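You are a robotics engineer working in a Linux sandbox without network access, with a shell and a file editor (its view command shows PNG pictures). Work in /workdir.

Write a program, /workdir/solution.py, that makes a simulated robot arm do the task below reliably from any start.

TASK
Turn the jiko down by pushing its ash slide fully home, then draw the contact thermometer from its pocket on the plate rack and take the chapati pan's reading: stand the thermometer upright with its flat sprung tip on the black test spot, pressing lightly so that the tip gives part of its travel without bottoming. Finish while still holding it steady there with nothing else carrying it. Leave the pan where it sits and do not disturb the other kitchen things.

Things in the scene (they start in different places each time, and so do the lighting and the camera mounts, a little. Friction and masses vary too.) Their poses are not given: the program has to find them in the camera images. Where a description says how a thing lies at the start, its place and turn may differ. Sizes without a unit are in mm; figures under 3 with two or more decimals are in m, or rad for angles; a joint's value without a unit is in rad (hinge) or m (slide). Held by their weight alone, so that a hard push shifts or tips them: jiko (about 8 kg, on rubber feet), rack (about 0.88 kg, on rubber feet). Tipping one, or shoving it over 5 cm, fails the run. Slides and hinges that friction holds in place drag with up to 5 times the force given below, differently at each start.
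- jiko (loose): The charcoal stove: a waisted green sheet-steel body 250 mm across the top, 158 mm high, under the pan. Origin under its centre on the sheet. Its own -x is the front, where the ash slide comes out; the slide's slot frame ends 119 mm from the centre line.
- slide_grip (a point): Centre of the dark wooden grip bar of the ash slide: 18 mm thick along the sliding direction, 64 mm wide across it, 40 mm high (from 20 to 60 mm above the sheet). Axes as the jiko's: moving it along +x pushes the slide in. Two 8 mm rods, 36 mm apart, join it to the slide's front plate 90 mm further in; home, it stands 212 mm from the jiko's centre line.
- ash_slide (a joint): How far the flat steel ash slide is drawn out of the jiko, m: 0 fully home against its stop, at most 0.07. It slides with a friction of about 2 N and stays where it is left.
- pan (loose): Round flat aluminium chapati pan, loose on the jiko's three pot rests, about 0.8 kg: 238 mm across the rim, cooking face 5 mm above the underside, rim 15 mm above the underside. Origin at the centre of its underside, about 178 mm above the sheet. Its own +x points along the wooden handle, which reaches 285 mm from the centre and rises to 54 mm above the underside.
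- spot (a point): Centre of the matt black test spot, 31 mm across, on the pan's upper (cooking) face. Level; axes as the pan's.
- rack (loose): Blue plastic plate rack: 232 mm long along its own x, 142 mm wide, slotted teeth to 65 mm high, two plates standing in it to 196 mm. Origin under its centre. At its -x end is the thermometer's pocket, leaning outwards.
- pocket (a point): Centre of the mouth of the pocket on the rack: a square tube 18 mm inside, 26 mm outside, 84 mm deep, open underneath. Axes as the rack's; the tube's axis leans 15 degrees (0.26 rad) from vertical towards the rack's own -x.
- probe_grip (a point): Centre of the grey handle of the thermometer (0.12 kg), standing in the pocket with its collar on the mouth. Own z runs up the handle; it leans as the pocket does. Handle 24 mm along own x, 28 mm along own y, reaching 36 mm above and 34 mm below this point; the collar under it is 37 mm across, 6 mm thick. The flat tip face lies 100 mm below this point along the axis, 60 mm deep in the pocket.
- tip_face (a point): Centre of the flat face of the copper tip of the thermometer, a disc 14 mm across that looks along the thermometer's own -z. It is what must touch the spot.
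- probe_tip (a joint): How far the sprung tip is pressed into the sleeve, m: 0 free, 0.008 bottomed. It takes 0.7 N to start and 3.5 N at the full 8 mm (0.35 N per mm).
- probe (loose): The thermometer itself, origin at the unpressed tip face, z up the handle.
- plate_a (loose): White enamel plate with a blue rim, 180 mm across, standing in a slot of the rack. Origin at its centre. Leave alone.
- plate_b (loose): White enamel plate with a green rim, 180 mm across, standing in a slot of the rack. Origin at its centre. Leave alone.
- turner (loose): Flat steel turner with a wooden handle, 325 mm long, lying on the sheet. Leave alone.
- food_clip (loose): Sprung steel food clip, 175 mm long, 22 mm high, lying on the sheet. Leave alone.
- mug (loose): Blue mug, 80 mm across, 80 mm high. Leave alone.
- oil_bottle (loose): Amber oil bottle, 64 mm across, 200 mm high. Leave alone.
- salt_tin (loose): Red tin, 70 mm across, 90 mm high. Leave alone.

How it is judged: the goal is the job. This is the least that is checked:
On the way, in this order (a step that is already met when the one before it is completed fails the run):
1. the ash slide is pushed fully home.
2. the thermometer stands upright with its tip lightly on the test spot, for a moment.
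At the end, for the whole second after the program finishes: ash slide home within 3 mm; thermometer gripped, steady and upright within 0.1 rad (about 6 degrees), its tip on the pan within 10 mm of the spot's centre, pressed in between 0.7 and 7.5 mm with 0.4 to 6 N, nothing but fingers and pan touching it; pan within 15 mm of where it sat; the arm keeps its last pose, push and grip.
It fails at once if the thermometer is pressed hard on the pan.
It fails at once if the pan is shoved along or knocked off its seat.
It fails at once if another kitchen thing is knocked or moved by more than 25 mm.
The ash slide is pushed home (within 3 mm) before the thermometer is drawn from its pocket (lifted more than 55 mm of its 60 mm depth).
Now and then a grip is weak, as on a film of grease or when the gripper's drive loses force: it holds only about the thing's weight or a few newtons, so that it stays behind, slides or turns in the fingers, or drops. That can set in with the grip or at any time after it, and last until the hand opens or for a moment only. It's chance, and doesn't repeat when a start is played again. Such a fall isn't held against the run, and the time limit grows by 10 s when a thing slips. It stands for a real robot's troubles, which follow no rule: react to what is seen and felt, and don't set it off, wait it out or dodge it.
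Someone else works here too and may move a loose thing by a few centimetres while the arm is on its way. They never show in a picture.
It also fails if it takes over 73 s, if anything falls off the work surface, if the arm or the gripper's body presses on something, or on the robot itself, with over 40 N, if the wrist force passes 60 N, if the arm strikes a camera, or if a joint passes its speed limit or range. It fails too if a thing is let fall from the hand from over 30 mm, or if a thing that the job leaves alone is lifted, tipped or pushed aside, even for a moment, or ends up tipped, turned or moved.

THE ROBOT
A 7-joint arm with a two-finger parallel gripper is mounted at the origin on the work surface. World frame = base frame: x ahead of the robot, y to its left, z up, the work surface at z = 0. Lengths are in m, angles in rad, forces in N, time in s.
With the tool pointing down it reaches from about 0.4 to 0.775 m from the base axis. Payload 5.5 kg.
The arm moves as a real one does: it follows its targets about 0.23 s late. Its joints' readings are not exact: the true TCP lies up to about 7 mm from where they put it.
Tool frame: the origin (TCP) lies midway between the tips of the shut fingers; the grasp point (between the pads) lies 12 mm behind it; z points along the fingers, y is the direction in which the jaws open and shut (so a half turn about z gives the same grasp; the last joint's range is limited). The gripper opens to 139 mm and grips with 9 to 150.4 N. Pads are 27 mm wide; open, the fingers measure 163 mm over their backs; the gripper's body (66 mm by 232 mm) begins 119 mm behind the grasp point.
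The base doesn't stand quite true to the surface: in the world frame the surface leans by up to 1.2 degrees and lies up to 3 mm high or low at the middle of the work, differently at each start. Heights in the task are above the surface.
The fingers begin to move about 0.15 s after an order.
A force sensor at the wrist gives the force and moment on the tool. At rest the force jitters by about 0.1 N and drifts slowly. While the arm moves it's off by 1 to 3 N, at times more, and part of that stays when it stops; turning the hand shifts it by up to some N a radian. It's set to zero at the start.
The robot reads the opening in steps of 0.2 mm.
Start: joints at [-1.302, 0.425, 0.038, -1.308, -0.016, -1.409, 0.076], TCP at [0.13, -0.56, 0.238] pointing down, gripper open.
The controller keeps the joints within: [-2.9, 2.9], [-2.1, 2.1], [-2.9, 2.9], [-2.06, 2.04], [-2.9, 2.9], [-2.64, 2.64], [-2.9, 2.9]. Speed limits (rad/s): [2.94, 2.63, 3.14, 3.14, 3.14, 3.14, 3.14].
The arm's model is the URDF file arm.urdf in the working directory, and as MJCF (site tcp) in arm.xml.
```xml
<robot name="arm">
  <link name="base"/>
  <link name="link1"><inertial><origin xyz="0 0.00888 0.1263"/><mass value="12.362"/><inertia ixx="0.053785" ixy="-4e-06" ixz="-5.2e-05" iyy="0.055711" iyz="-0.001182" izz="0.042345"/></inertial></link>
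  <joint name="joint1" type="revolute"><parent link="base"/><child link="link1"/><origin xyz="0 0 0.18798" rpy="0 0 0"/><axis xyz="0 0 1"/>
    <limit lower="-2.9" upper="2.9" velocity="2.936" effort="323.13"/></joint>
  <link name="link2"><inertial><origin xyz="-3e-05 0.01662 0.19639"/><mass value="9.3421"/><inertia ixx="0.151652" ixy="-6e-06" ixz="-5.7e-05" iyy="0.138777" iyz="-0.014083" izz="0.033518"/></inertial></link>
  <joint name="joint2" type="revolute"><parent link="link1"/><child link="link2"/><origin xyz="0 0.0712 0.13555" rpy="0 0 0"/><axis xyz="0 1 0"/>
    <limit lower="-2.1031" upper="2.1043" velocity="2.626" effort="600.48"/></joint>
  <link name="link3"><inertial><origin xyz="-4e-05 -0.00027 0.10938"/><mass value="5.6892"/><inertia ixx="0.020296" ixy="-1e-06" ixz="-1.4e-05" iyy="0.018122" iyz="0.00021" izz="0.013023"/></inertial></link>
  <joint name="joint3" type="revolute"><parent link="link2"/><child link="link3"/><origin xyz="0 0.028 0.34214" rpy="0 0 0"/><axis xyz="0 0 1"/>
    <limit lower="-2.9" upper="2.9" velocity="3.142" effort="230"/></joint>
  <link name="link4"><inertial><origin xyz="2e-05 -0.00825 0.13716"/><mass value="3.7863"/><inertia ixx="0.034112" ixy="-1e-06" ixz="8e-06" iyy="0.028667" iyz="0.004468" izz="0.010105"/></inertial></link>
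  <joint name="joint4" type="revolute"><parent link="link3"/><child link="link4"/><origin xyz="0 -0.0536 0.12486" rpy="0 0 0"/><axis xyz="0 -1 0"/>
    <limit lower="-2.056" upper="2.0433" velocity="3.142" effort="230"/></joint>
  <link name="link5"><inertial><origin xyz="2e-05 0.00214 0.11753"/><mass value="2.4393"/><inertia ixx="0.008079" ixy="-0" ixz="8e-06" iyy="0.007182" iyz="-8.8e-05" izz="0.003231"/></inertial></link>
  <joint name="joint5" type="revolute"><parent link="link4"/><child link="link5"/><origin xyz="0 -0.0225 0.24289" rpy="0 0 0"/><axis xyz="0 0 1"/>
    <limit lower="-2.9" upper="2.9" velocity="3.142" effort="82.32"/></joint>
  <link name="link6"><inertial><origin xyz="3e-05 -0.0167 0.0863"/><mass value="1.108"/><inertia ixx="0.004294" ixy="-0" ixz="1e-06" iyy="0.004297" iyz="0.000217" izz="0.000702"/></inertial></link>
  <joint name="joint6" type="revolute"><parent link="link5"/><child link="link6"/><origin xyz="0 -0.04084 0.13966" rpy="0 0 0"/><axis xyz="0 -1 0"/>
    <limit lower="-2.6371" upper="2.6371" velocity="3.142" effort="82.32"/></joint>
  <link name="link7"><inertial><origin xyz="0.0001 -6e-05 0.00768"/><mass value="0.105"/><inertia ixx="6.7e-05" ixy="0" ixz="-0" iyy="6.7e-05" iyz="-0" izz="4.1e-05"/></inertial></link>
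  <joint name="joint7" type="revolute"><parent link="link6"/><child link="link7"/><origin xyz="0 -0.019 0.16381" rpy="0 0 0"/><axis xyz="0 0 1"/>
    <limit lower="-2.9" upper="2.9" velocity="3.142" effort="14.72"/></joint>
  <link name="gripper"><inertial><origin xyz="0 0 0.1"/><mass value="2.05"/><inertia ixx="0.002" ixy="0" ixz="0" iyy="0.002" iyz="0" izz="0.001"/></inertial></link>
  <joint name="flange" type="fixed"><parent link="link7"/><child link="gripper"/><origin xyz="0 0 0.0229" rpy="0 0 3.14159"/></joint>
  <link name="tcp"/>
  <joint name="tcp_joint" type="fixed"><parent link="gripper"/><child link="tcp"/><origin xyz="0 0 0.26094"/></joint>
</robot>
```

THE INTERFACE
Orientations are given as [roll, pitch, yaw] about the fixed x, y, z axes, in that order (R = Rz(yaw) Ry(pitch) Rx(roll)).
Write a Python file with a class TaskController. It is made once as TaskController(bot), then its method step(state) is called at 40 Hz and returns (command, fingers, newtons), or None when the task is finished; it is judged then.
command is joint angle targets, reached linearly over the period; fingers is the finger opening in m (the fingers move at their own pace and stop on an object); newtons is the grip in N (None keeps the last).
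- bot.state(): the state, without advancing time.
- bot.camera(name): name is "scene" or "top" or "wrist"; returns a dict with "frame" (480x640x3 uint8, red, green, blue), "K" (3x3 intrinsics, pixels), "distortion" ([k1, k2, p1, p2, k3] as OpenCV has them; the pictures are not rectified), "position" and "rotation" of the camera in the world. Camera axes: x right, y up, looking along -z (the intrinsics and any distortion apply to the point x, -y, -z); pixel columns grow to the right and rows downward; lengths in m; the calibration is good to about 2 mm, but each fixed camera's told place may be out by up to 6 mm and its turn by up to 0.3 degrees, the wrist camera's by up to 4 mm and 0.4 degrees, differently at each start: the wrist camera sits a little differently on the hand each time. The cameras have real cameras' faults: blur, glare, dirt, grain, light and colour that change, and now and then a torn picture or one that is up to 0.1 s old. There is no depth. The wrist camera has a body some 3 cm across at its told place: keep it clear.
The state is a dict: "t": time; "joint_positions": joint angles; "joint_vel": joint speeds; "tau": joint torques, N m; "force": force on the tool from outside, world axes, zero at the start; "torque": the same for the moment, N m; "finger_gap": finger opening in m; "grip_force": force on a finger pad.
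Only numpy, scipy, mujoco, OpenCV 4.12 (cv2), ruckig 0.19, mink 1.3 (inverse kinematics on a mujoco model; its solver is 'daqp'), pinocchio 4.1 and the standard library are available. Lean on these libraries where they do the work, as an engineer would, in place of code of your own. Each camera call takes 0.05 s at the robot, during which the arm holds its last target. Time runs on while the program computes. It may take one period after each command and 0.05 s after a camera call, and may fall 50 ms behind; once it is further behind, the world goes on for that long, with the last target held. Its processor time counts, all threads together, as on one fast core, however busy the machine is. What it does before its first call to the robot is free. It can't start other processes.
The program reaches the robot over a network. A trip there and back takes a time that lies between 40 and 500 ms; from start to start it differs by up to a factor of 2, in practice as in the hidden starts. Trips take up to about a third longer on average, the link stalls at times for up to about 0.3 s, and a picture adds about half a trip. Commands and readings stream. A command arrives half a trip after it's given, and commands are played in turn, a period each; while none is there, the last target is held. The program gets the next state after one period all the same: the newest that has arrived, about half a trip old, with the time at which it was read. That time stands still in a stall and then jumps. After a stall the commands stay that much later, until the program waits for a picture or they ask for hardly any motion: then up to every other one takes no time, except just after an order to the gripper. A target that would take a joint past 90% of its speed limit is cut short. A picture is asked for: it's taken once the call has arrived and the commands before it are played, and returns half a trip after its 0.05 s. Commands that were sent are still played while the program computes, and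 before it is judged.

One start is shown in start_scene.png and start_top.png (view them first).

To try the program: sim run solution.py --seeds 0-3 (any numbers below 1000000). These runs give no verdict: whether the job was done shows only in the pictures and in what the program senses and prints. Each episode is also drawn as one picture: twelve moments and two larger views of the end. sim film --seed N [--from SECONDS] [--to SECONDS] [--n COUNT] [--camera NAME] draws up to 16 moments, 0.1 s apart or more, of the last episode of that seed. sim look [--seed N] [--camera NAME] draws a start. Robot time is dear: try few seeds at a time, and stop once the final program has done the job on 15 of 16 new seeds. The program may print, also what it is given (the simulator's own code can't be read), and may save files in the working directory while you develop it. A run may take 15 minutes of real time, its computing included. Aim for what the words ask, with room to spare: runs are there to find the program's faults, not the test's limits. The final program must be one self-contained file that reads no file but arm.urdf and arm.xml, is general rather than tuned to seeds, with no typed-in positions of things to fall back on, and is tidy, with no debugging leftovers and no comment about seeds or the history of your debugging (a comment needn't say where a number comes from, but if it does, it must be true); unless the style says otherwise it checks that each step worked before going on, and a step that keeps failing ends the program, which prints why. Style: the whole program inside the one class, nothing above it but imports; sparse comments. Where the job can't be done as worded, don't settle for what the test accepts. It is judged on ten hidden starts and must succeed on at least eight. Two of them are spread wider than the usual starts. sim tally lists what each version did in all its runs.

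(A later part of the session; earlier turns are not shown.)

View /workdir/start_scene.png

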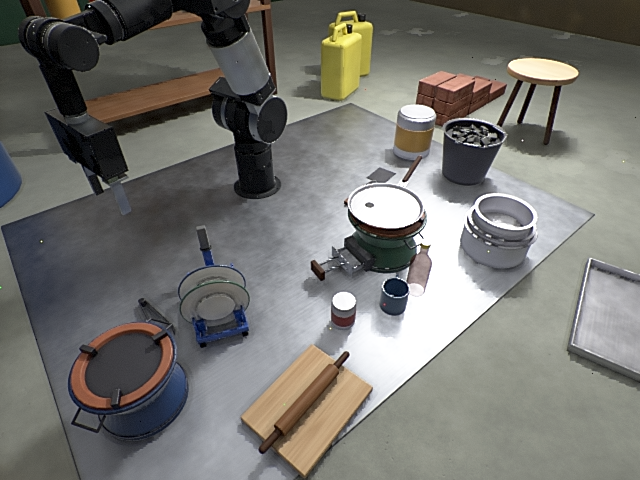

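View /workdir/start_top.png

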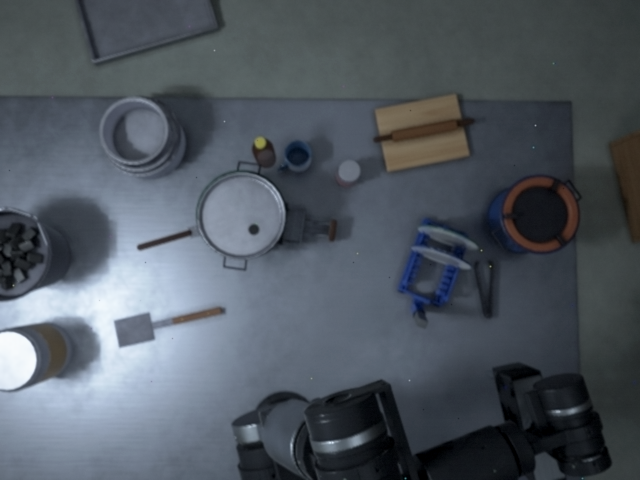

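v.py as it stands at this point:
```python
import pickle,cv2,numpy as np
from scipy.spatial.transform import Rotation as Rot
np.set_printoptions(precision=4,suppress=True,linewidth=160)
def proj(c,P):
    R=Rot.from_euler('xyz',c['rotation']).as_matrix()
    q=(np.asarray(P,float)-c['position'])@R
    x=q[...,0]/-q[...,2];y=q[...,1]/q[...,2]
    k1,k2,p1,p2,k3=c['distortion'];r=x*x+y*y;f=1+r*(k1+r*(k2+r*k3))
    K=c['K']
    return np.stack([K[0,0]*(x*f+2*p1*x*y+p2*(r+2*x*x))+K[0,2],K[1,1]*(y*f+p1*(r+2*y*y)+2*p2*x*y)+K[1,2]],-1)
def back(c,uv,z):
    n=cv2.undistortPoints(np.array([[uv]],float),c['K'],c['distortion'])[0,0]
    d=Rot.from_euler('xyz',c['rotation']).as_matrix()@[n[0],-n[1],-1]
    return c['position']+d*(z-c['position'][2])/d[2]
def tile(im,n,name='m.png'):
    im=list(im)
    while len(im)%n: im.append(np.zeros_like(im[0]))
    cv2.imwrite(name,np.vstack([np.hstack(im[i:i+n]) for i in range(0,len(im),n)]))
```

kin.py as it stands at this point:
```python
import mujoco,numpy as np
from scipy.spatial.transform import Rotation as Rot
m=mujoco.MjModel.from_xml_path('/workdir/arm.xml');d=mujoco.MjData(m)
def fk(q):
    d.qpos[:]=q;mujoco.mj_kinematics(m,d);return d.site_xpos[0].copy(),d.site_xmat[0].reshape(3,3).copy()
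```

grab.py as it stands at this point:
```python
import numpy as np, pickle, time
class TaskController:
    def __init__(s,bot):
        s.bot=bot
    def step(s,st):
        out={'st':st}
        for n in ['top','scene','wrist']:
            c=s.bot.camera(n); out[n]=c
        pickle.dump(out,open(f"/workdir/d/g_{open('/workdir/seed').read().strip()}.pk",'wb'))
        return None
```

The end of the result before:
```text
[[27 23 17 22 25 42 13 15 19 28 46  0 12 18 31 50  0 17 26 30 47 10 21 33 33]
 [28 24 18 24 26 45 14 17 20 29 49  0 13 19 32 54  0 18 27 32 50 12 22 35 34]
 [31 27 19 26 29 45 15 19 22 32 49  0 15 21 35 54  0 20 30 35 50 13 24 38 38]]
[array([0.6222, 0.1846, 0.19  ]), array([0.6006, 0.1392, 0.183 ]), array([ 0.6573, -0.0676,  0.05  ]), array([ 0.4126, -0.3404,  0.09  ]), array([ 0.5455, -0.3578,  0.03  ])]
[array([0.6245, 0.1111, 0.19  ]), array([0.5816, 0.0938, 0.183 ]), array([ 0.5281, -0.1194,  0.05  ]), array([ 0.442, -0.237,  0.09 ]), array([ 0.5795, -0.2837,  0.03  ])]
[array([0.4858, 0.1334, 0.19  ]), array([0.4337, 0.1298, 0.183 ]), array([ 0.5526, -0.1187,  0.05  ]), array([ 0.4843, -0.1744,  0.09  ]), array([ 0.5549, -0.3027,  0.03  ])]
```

```bash
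cd /workdir; cat > exp.py <<'E'
import numpy as np, pickle, mujoco, mink, ruckig, time
from scipy.spatial.transform import Rotation as Rot
SEED=int(open('/workdir/seed').read())
H={0:[(.6222,.1846),(.6006,.1392),(.6573,-.0676),(.4126,-.3404),(.5455,-.3578)],
7:[(.6245,.1111),(.5816,.0938),(.5281,-.1194),(.442,-.237),(.5795,-.2837)],
9:[(.4858,.1334),(.4337,.1298),(.5526,-.1187),(.4843,-.1744),(.5549,-.3027)]}[SEED]
class TaskController:
    def __init__(s,bot):
        s.bot=bot; s.m=mujoco.MjModel.from_xml_path('arm.xml'); s.cfg=mink.Configuration(s.m); s.d=mujoco.MjData(s.m)
        s.task=mink.FrameTask('tcp','site',1.0,0.5,lm_damping=1e-3); s.post=mink.PostureTask(s.m,[0,0,.01,0,0,0,0]); s.post.set_target(np.zeros(7))
        s.lim=[mink.ConfigurationLimit(s.m)]
        s.g=s.run(); s.gap=.139; s.N=30; s.log=[]; s.pics=[]; s.tag=''
    def fk(s,q):
        s.d.qpos[:]=q; mujoco.mj_kinematics(s.m,s.d); return s.d.site_xpos[0].copy(),s.d.site_xmat[0].reshape(3,3).copy()
    def step(s,st):
        s.st=st
        try: next(s.g)
        except StopIteration:
            pickle.dump((s.log,s.pics),open(f'/workdir/d/e_{SEED}.pk','wb')); return None
        s.log.append((s.tag,st,s.p.copy(),s.q.copy()))
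        return s.q,s.gap,s.N
    def ik(s,p,R):
        s.task.set_target(mink.SE3.from_rotation_and_translation(mink.SO3.from_matrix(R),p))
        for i in range(2):
            s.cfg.integrate_inplace(mink.solve_ik(s.cfg,[s.task,s.post],1.0,'daqp',1e-6,limits=s.lim),1.0)
        s.q=s.cfg.q.copy(); s.p=p; s.R=R
    def move(s,p,R=None,v=.4,stop=None):
        p=np.array(p,float);R=s.R if R is None else R
        p0,R0=s.p,s.R; w=Rot.from_matrix(R@R0.T).as_rotvec()
        L=max(np.linalg.norm(p-p0),np.linalg.norm(w)*.25,1e-5)
        i=ruckig.InputParameter(1); i.target_position=[L]; i.max_velocity=[v]; i.max_acceleration=[1.0]; i.max_jerk=[8]
        T=ruckig.Trajectory(1); ruckig.Ruckig(1).calculate(i,T)
        for t in np.arange(.025,T.duration+.025,.025):
            u=T.at_time(min(t,T.duration))[0][0]/L
            s.ik(p0+u*(p-p0),Rot.from_rotvec(w*u).as_matrix()@R0); yield
            if stop and stop(): return
    def wait(s,t):
        for i in range(int(t*40)): yield
    def pic(s,tag,names=('wrist',)):
        yield from s.wait(.7)
        for n in names: s.pics.append((tag,n,s.bot.camera(n),s.st))
    def down(s,yaw,tilt=0): return Rot.from_euler('ZYX',[yaw,tilt,np.pi]).as_matrix()
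    def run(s):
        s.q=s.st['joint_positions'].copy(); s.cfg.update(s.q); s.p,s.R=s.fk(s.q)
        pan,spot,bar,poc,rack=[np.array([*h,0]) for h in H]; Z=np.array([0,0,1.])
        a=(pan-bar)/np.linalg.norm(pan-bar); ya=np.arctan2(a[1],a[0])
        r=(rack-poc)/np.linalg.norm(rack-poc); yr=np.arctan2(r[1],r[0])
        yield from s.move(s.p+.04*Z)
        yield from s.move(poc-.02*r+.28*Z,s.down(yr)); yield from s.pic('p28')
        yield from s.move(poc-.02*r+.21*Z); yield from s.pic('p21',['wrist','scene'])
        yield from s.move(poc-.02*r+.25*Z,s.down(yr+1.2)); yield from s.pic('p21r')
        s.gap=0
        yield from s.move(bar-.02*a+.25*Z,s.down(ya)); yield from s.pic('b25')
        yield from s.move(bar-.035*a+.12*Z,s.down(ya,.15)); yield from s.pic('b12')
        yield from s.move(bar-.035*a+.04*Z,v=.1); yield from s.pic('b04',['wrist','scene'])
        s.tag='push'; f0=s.st['force']
        yield from s.move(s.p+.1*a,v=.015,stop=lambda:(f0-s.st['force'])@a>15); yield from s.pic('home',['wrist','scene'])
        s.tag='back'
        yield from s.move(s.p-.01*a); yield from s.move(s.p+.24*Z); yield from s.pic('after')
        yield from s.move(spot+.3*Z); yield from s.pic('spot')
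        s.tag='air'
        yield from s.move(s.p-.02*Z,v=.006); yield from s.wait(1)
        for i in range(4):
            yield from s.move(s.p-.003*Z,v=.02); yield from s.wait(.8)
        yield from s.move(s.p+.003*Z,v=.02); yield from s.wait(.8)
E
for s in 0 7; do echo $s>seed; sim run exp.py --seeds $s; done
python3 -c "
from v import *
for s in [0,7]:
  L,P=pickle.load(open(f'd/e_{s}.pk','rb'))
  tile([p[2]['frame'][:,:,::-1] for p in P if p[1]=='wrist'],3,f'm{s}.png')"
```

View /workdir/m0.png

View /workdir/m7.png

```text
seed 0: ran (35.03 s)
  peaks (forces smoothed over 0.04 s; joint_speed as a share of its limit): {'wrist_N': 28.56, 'joint_speed': 0.49}
seed 0 drawn, picture: /workdir/pics/film_19_0.png
1 run
seed 7: ran (34.42 s)
  peaks (forces smoothed over 0.04 s; joint_speed as a share of its limit): {'wrist_N': 31.77, 'joint_speed': 0.49}
seed 7 drawn, picture: /workdir/pics/film_20_7.png
1 run
```

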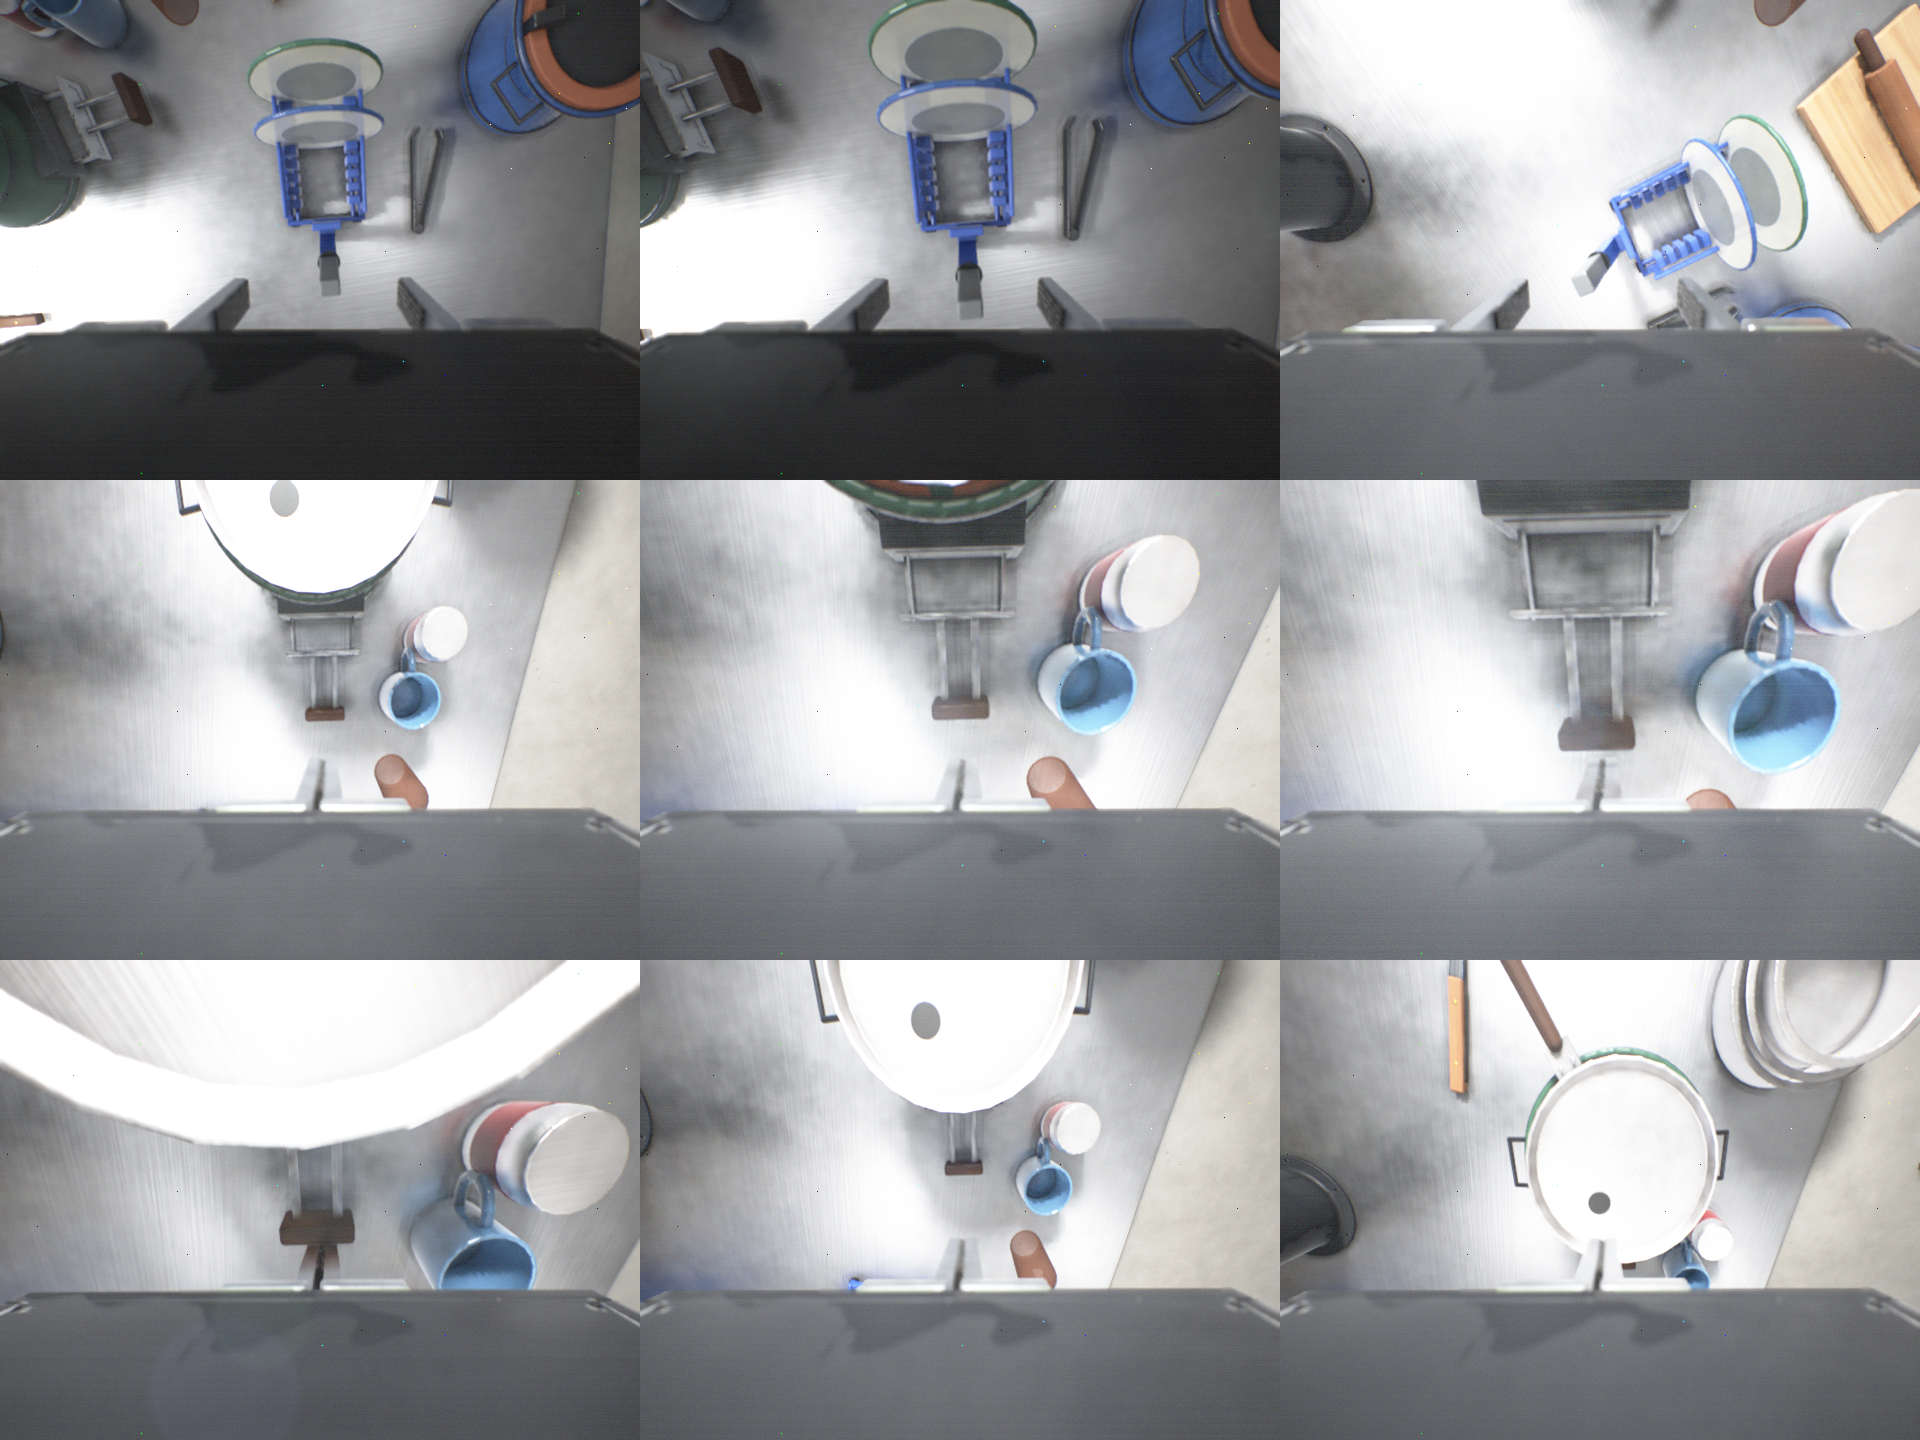

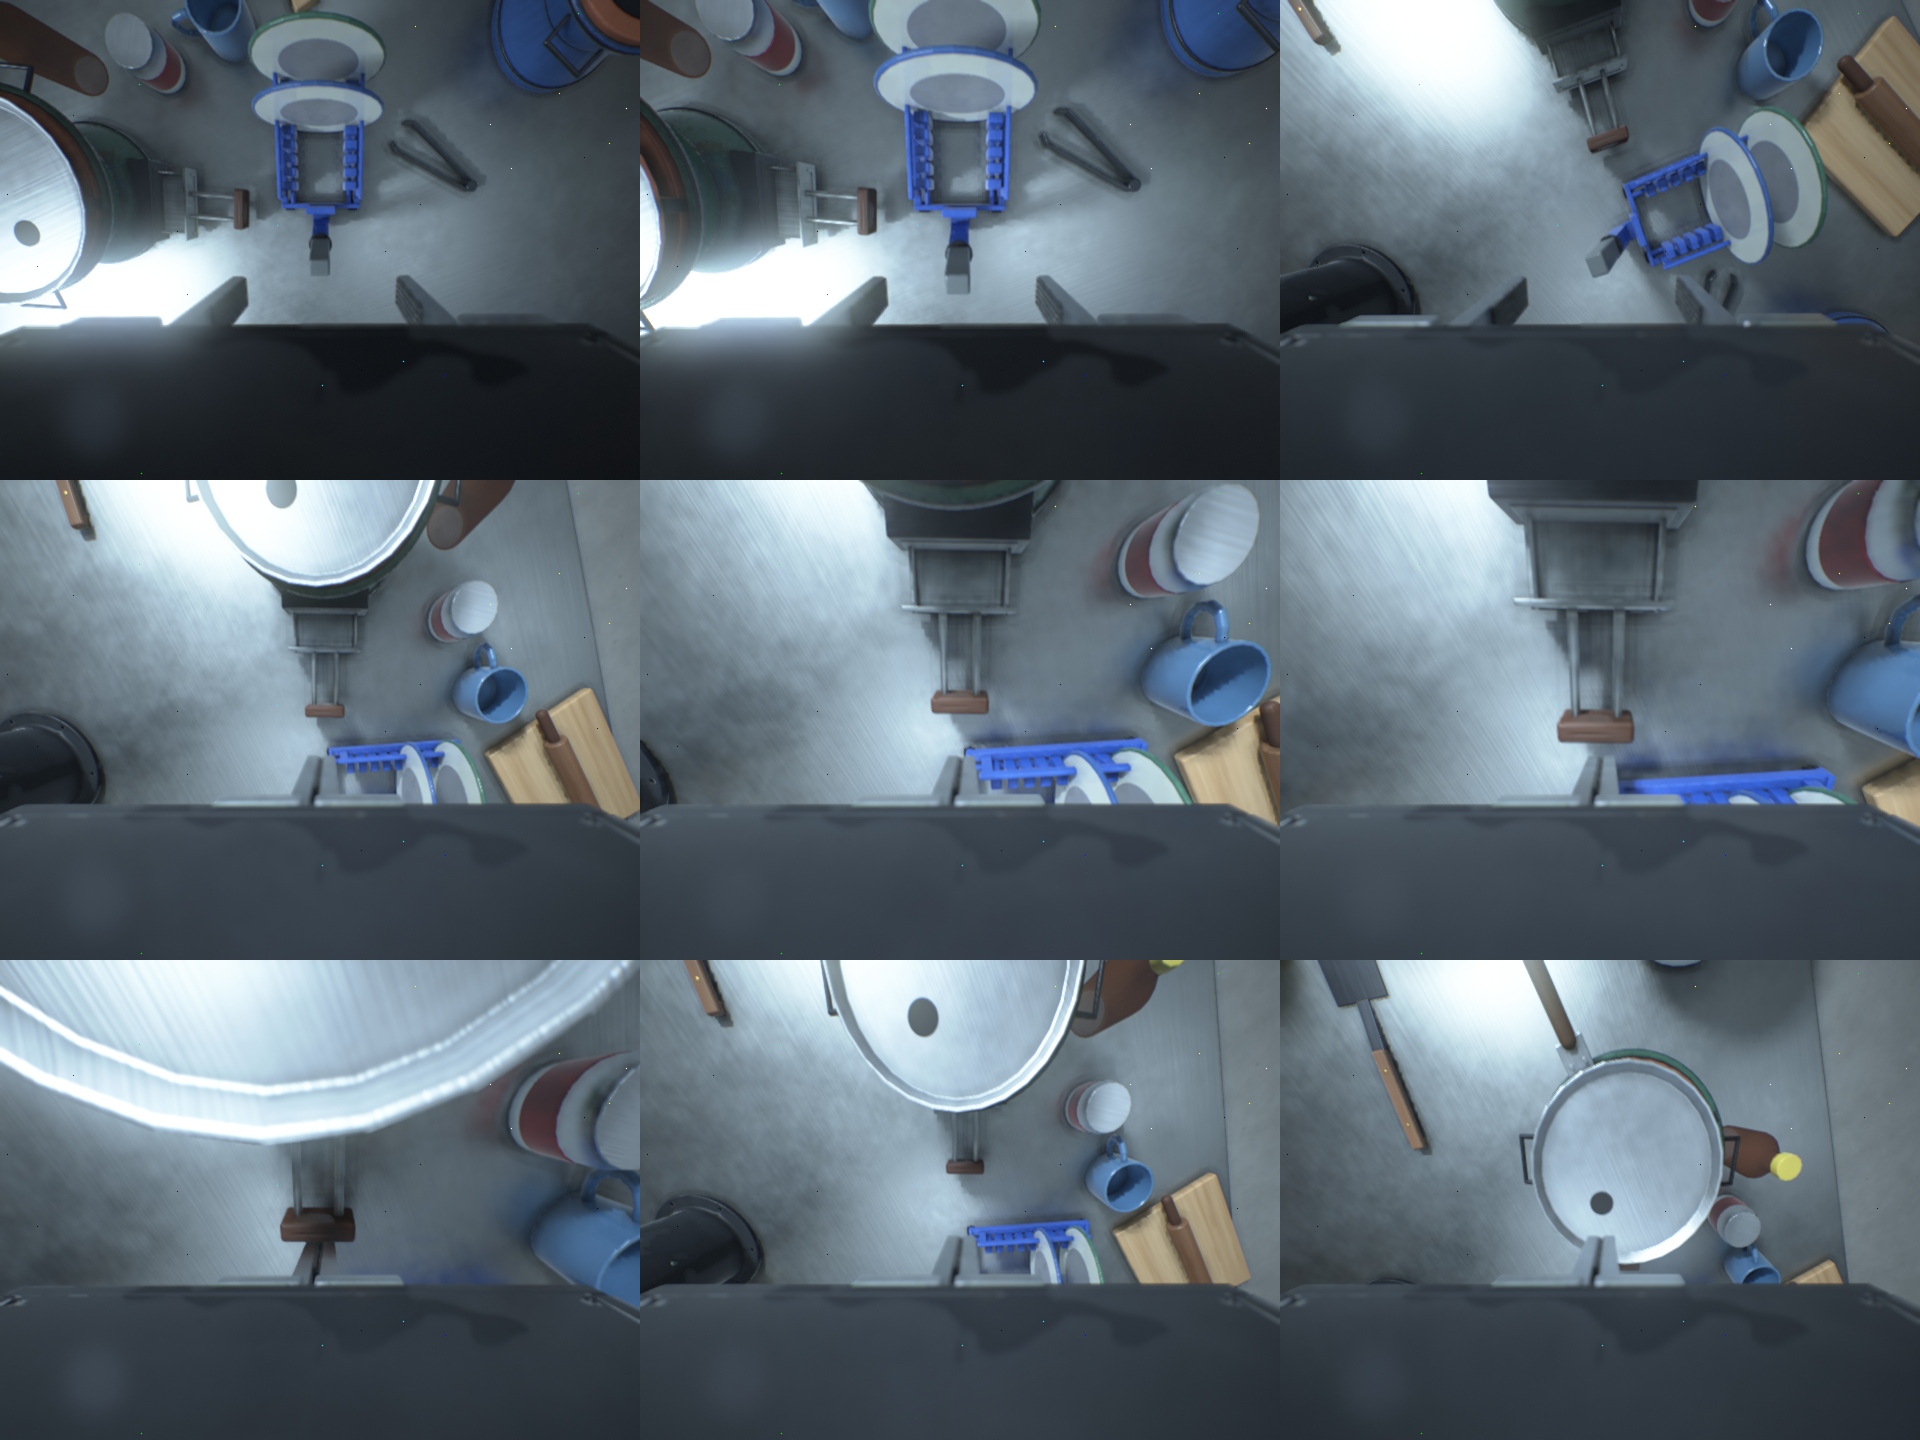

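```bash
cd /workdir; cat >> v.py <<'E'
def plot(t,ys,h=260,w=1500,title=''):
    im=np.full((h,w,3),255,np.uint8);ys=np.array(ys).reshape(len(t),-1);lo,hi=ys.min(),ys.max()+1e-9
    X=(np.array(t)-t[0])/(t[-1]-t[0])*(w-70)+60
    st=10**np.floor(np.log10((hi-lo)/2)); st*= 1 if (hi-lo)/st<10 else 2
    for g in np.arange(np.ceil(lo/st)*st,hi,st):
        y=int(h-15-(g-lo)/(hi-lo)*(h-30));cv2.line(im,(60,y),(w,y),(220,220,220));cv2.putText(im,f'{g:.4g}',(0,y),0,.4,(0,0,0))
    for g in np.arange(np.ceil(t[0]),t[-1]):
        x=int(np.interp(g,t,X));cv2.line(im,(x,0),(x,h),(230,230,230));cv2.putText(im,f'{g:.0f}',(x,h-2),0,.4,(0,0,0))
    for y,c in zip(ys.T,[(0,0,255),(0,160,0),(255,0,0),(0,0,0)]):
        cv2.polylines(im,[np.int32(np.c_[X,h-15-(y-lo)/(hi-lo)*(h-30)])],False,c)
    cv2.putText(im,title,(70,12),0,.5,(0,0,0));return im
E
python3 -c "
from v import *;from kin import fk
im=[];z=[]
for s in [0,7]:
  L,P=pickle.load(open(f'd/e_{s}.pk','rb'))
  t=[l[1]['t'] for l in L]; im.append(plot(t,np.clip([l[1]['force'] for l in L],-6,6),200))
  for tag in ['push','air']:
    l=[x for x in L if x[0]==tag];t=[x[1]['t'] for x in l];k=1 if tag=='push' else 2
    im.append(plot(t,[x[1]['force'] for x in l],200,title=tag));im.append(plot(t,[[1e3*x[2][k],1e3*fk(x[1]['joint_positions'])[0][k]] for x in l],150))
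  for p in P:
    if p[1]=='wrist' and p[0][0]=='p': z.append(cv2.resize(p[2]['frame'][170:330,250:410,::-1],None,fx=4,fy=4,interpolation=cv2.INTER_CUBIC))
tile(z,3,'z.png');cv2.imwrite('m.png',np.vstack(im))"
```

View /workdir/m.png

View /workdir/z.png

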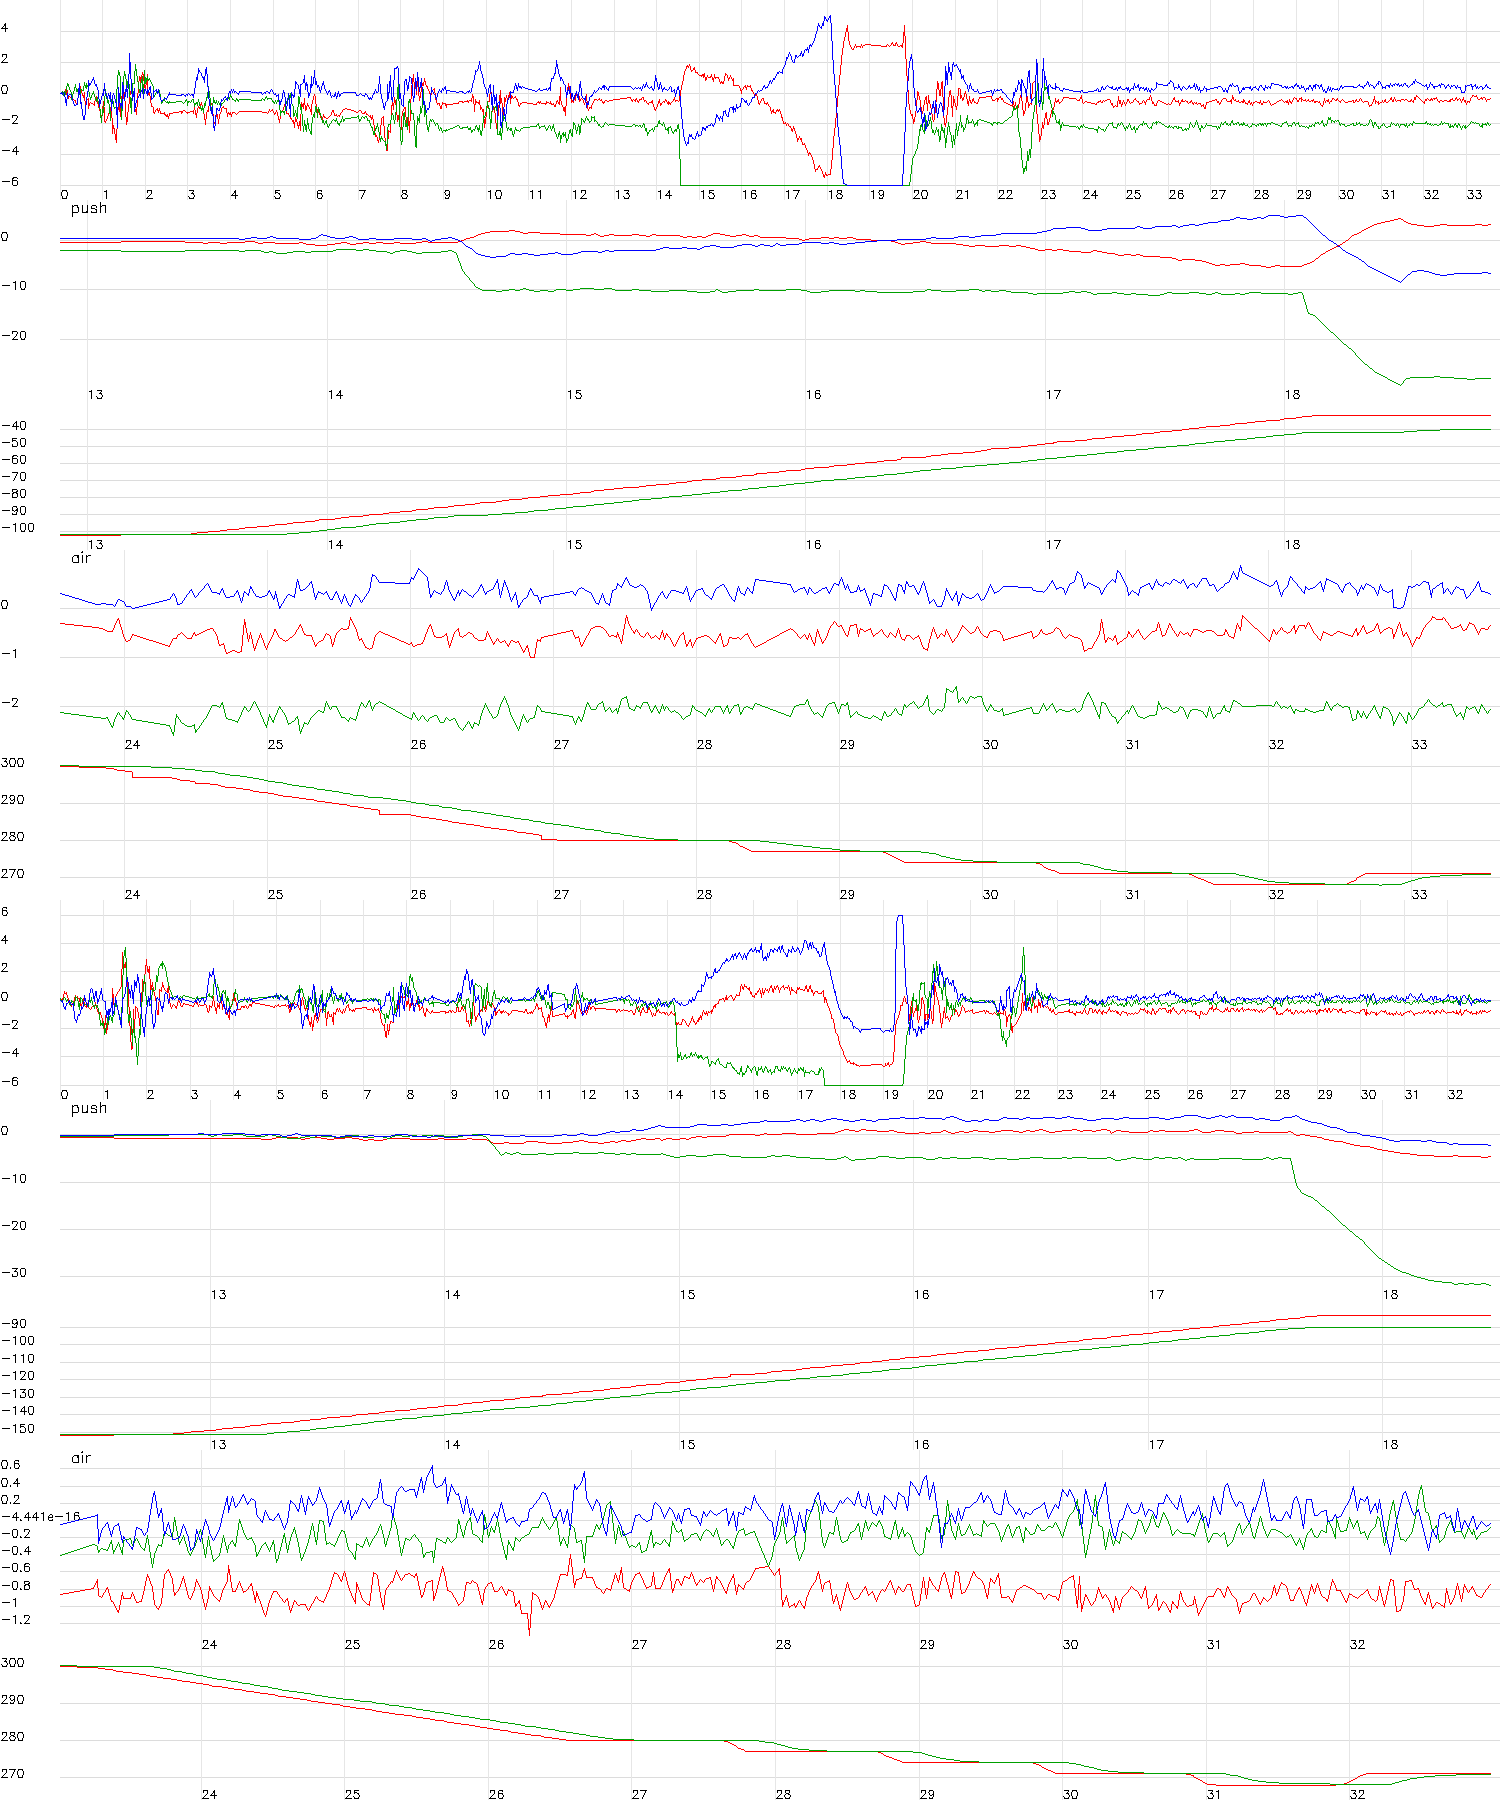

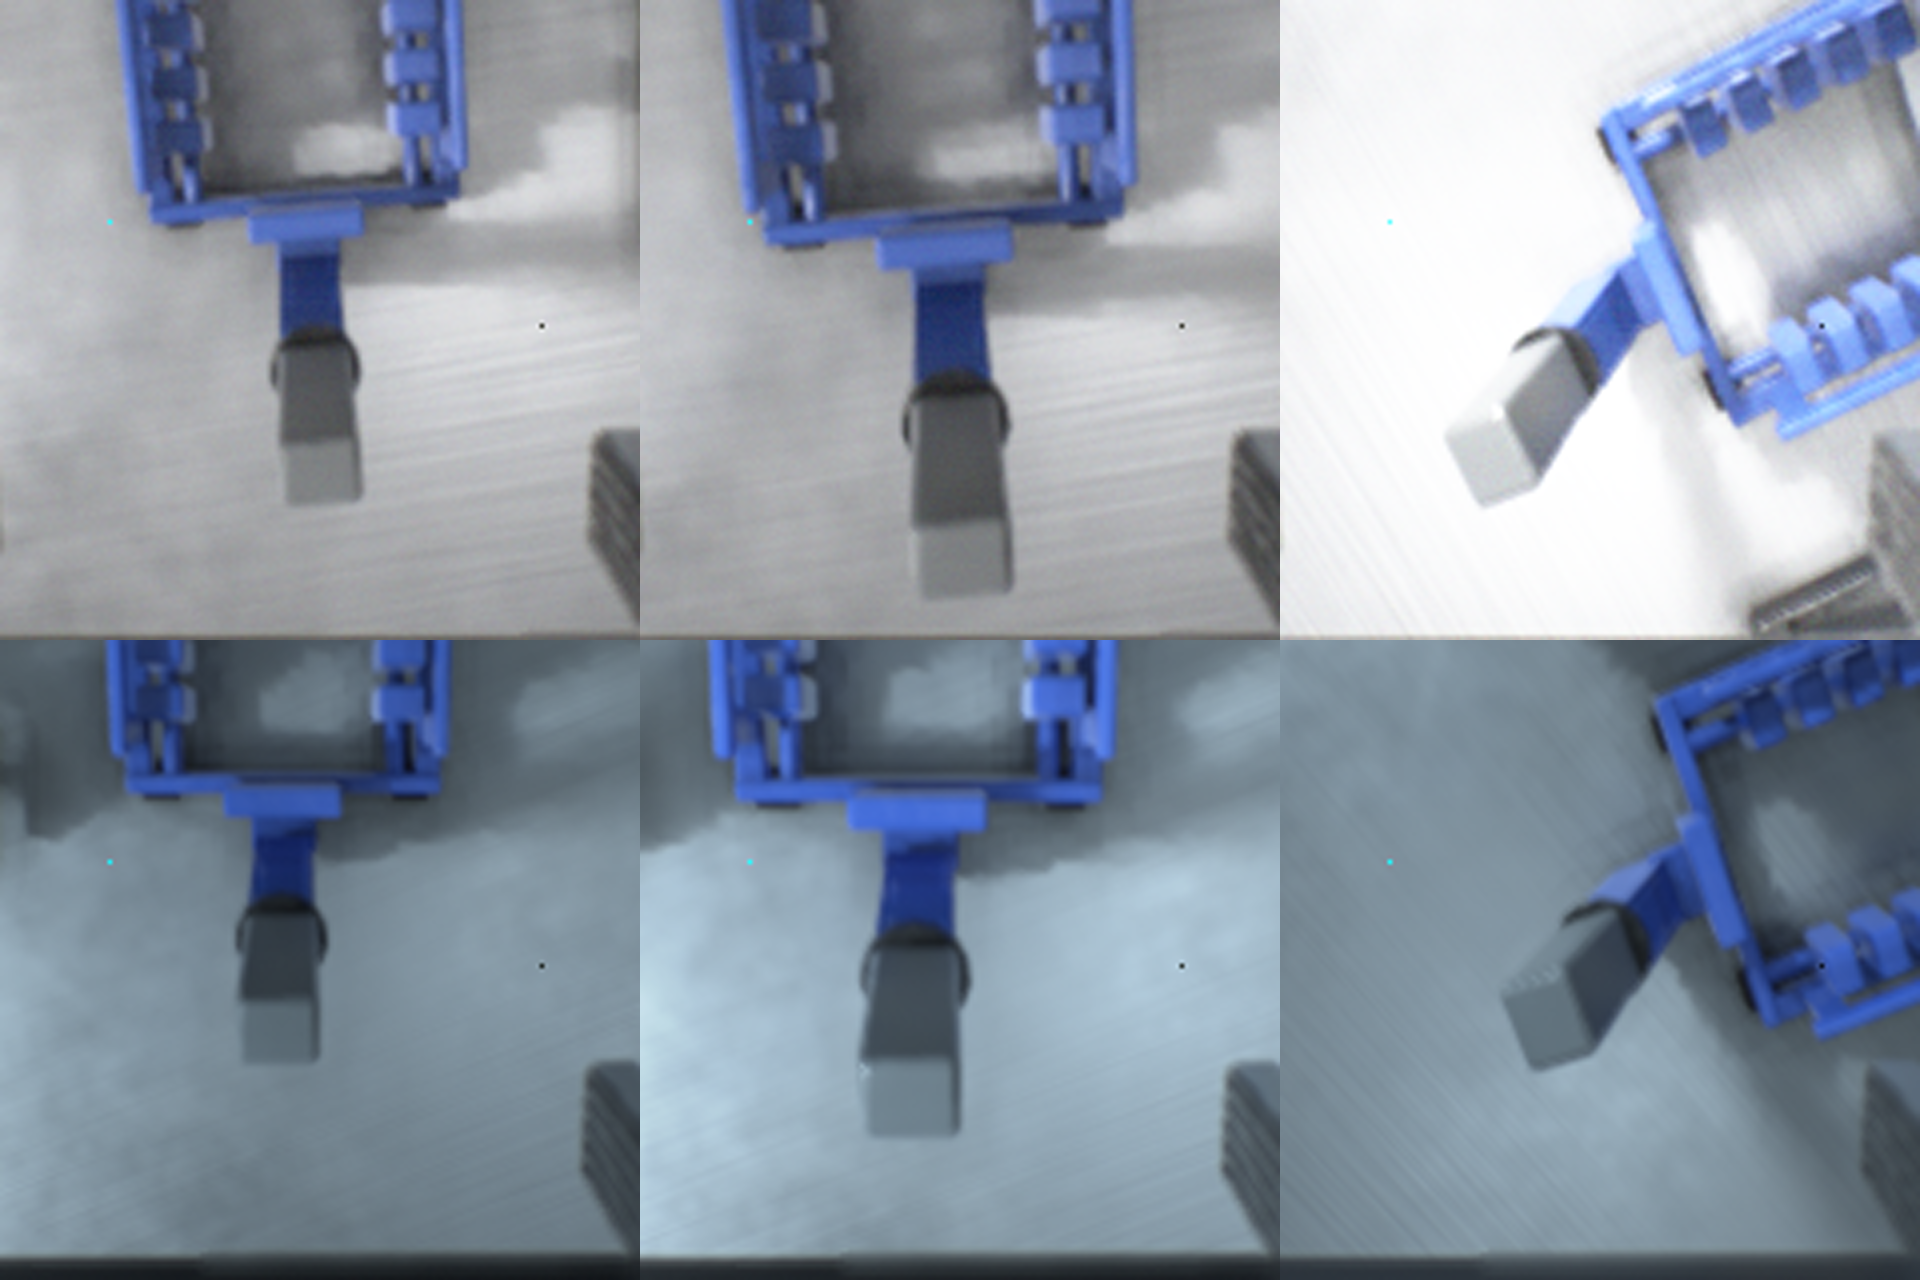

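```bash
cd /workdir; cat > tri.py <<'E'
from v import *
from scipy.optimize import least_squares
L,P=pickle.load(open('d/e_7.pk','rb'));V=[p[2] for p in P if p[1]=='wrist'][:3]
def tri(px):
    px=[(np.array([p[0]-640*i,p[1]-640])+.5)/4-.5+[250,170] if p else None for i,p in enumerate(px)]
    r=least_squares(lambda X:np.concatenate([proj(c,X)-p for c,p in zip(V,px) if p is not None]),[.45,-.24,.1]);return r.x,abs(r.fun).max()
D=dict(top=[(281,1030),(913,1097),(1553,1020)],cl=[(127,793),(737,801),(1657,705)],cr=[(439,792),(1101,801),(1770,1025)],rail=[(447,755),(1114,757),(1818,1038)],blk=[(340,815),(985,830),(1728,948)],collar=[(282,937),(915,975),(1608,945)])
X={k:tri(v) for k,v in D.items()}
y=X['cl'][0]-X['cr'][0];yaw=np.arctan2(y[1],y[0])-np.pi/2;o=(X['cl'][0]+X['cr'][0])/2;o[2]=0;R=Rot.from_euler('z',yaw).as_matrix()
print(o,yaw)
for k,v in X.items():print(k,(v[0]-o)@R,v[1])
im=[]
for c in [V[1],V[2]]:
  for z in [.02,.06]:
    gx,gy=np.meshgrid(np.arange(.28,-.1,-.0005),np.arange(.12,-.12,-.0005),indexing='ij')
    uv=proj(c,np.stack([gx,gy,gx*0+z],-1)@R.T+o).astype('f4')
    a=cv2.remap(c['frame'][:,:,::-1].copy(),uv,None,cv2.INTER_CUBIC)
    for i in range(0,760,40): cv2.line(a,(0,i),(20,i),(0,255,255));cv2.putText(a,str(280-i//2),(22,i),0,.4,(0,255,255))
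    for i in range(0,480,40): cv2.line(a,(i,740),(i,760),(0,255,255));cv2.putText(a,str(120-i//2),(i,735),0,.4,(0,255,255))
    im.append(a)
tile(im,4)
E
python3 tri.py
```

View /workdir/m.png

```text
[ 0.482  -0.2405  0.    ] -0.3259367689124333
top [-0.0655 -0.0034  0.1809] 0.6145021066358822
cl [0.     0.0662 0.0569] 0.5234976613160143
cr [ 0.     -0.0662  0.0496] 0.5005590280468368
rail [ 0.0148 -0.0657  0.0892] 0.29314181376082615
blk [-0.0071 -0.0232  0.0854] 0.42359967392886233
collar [-0.0476 -0.0007  0.1156] 0.585089520266564
```

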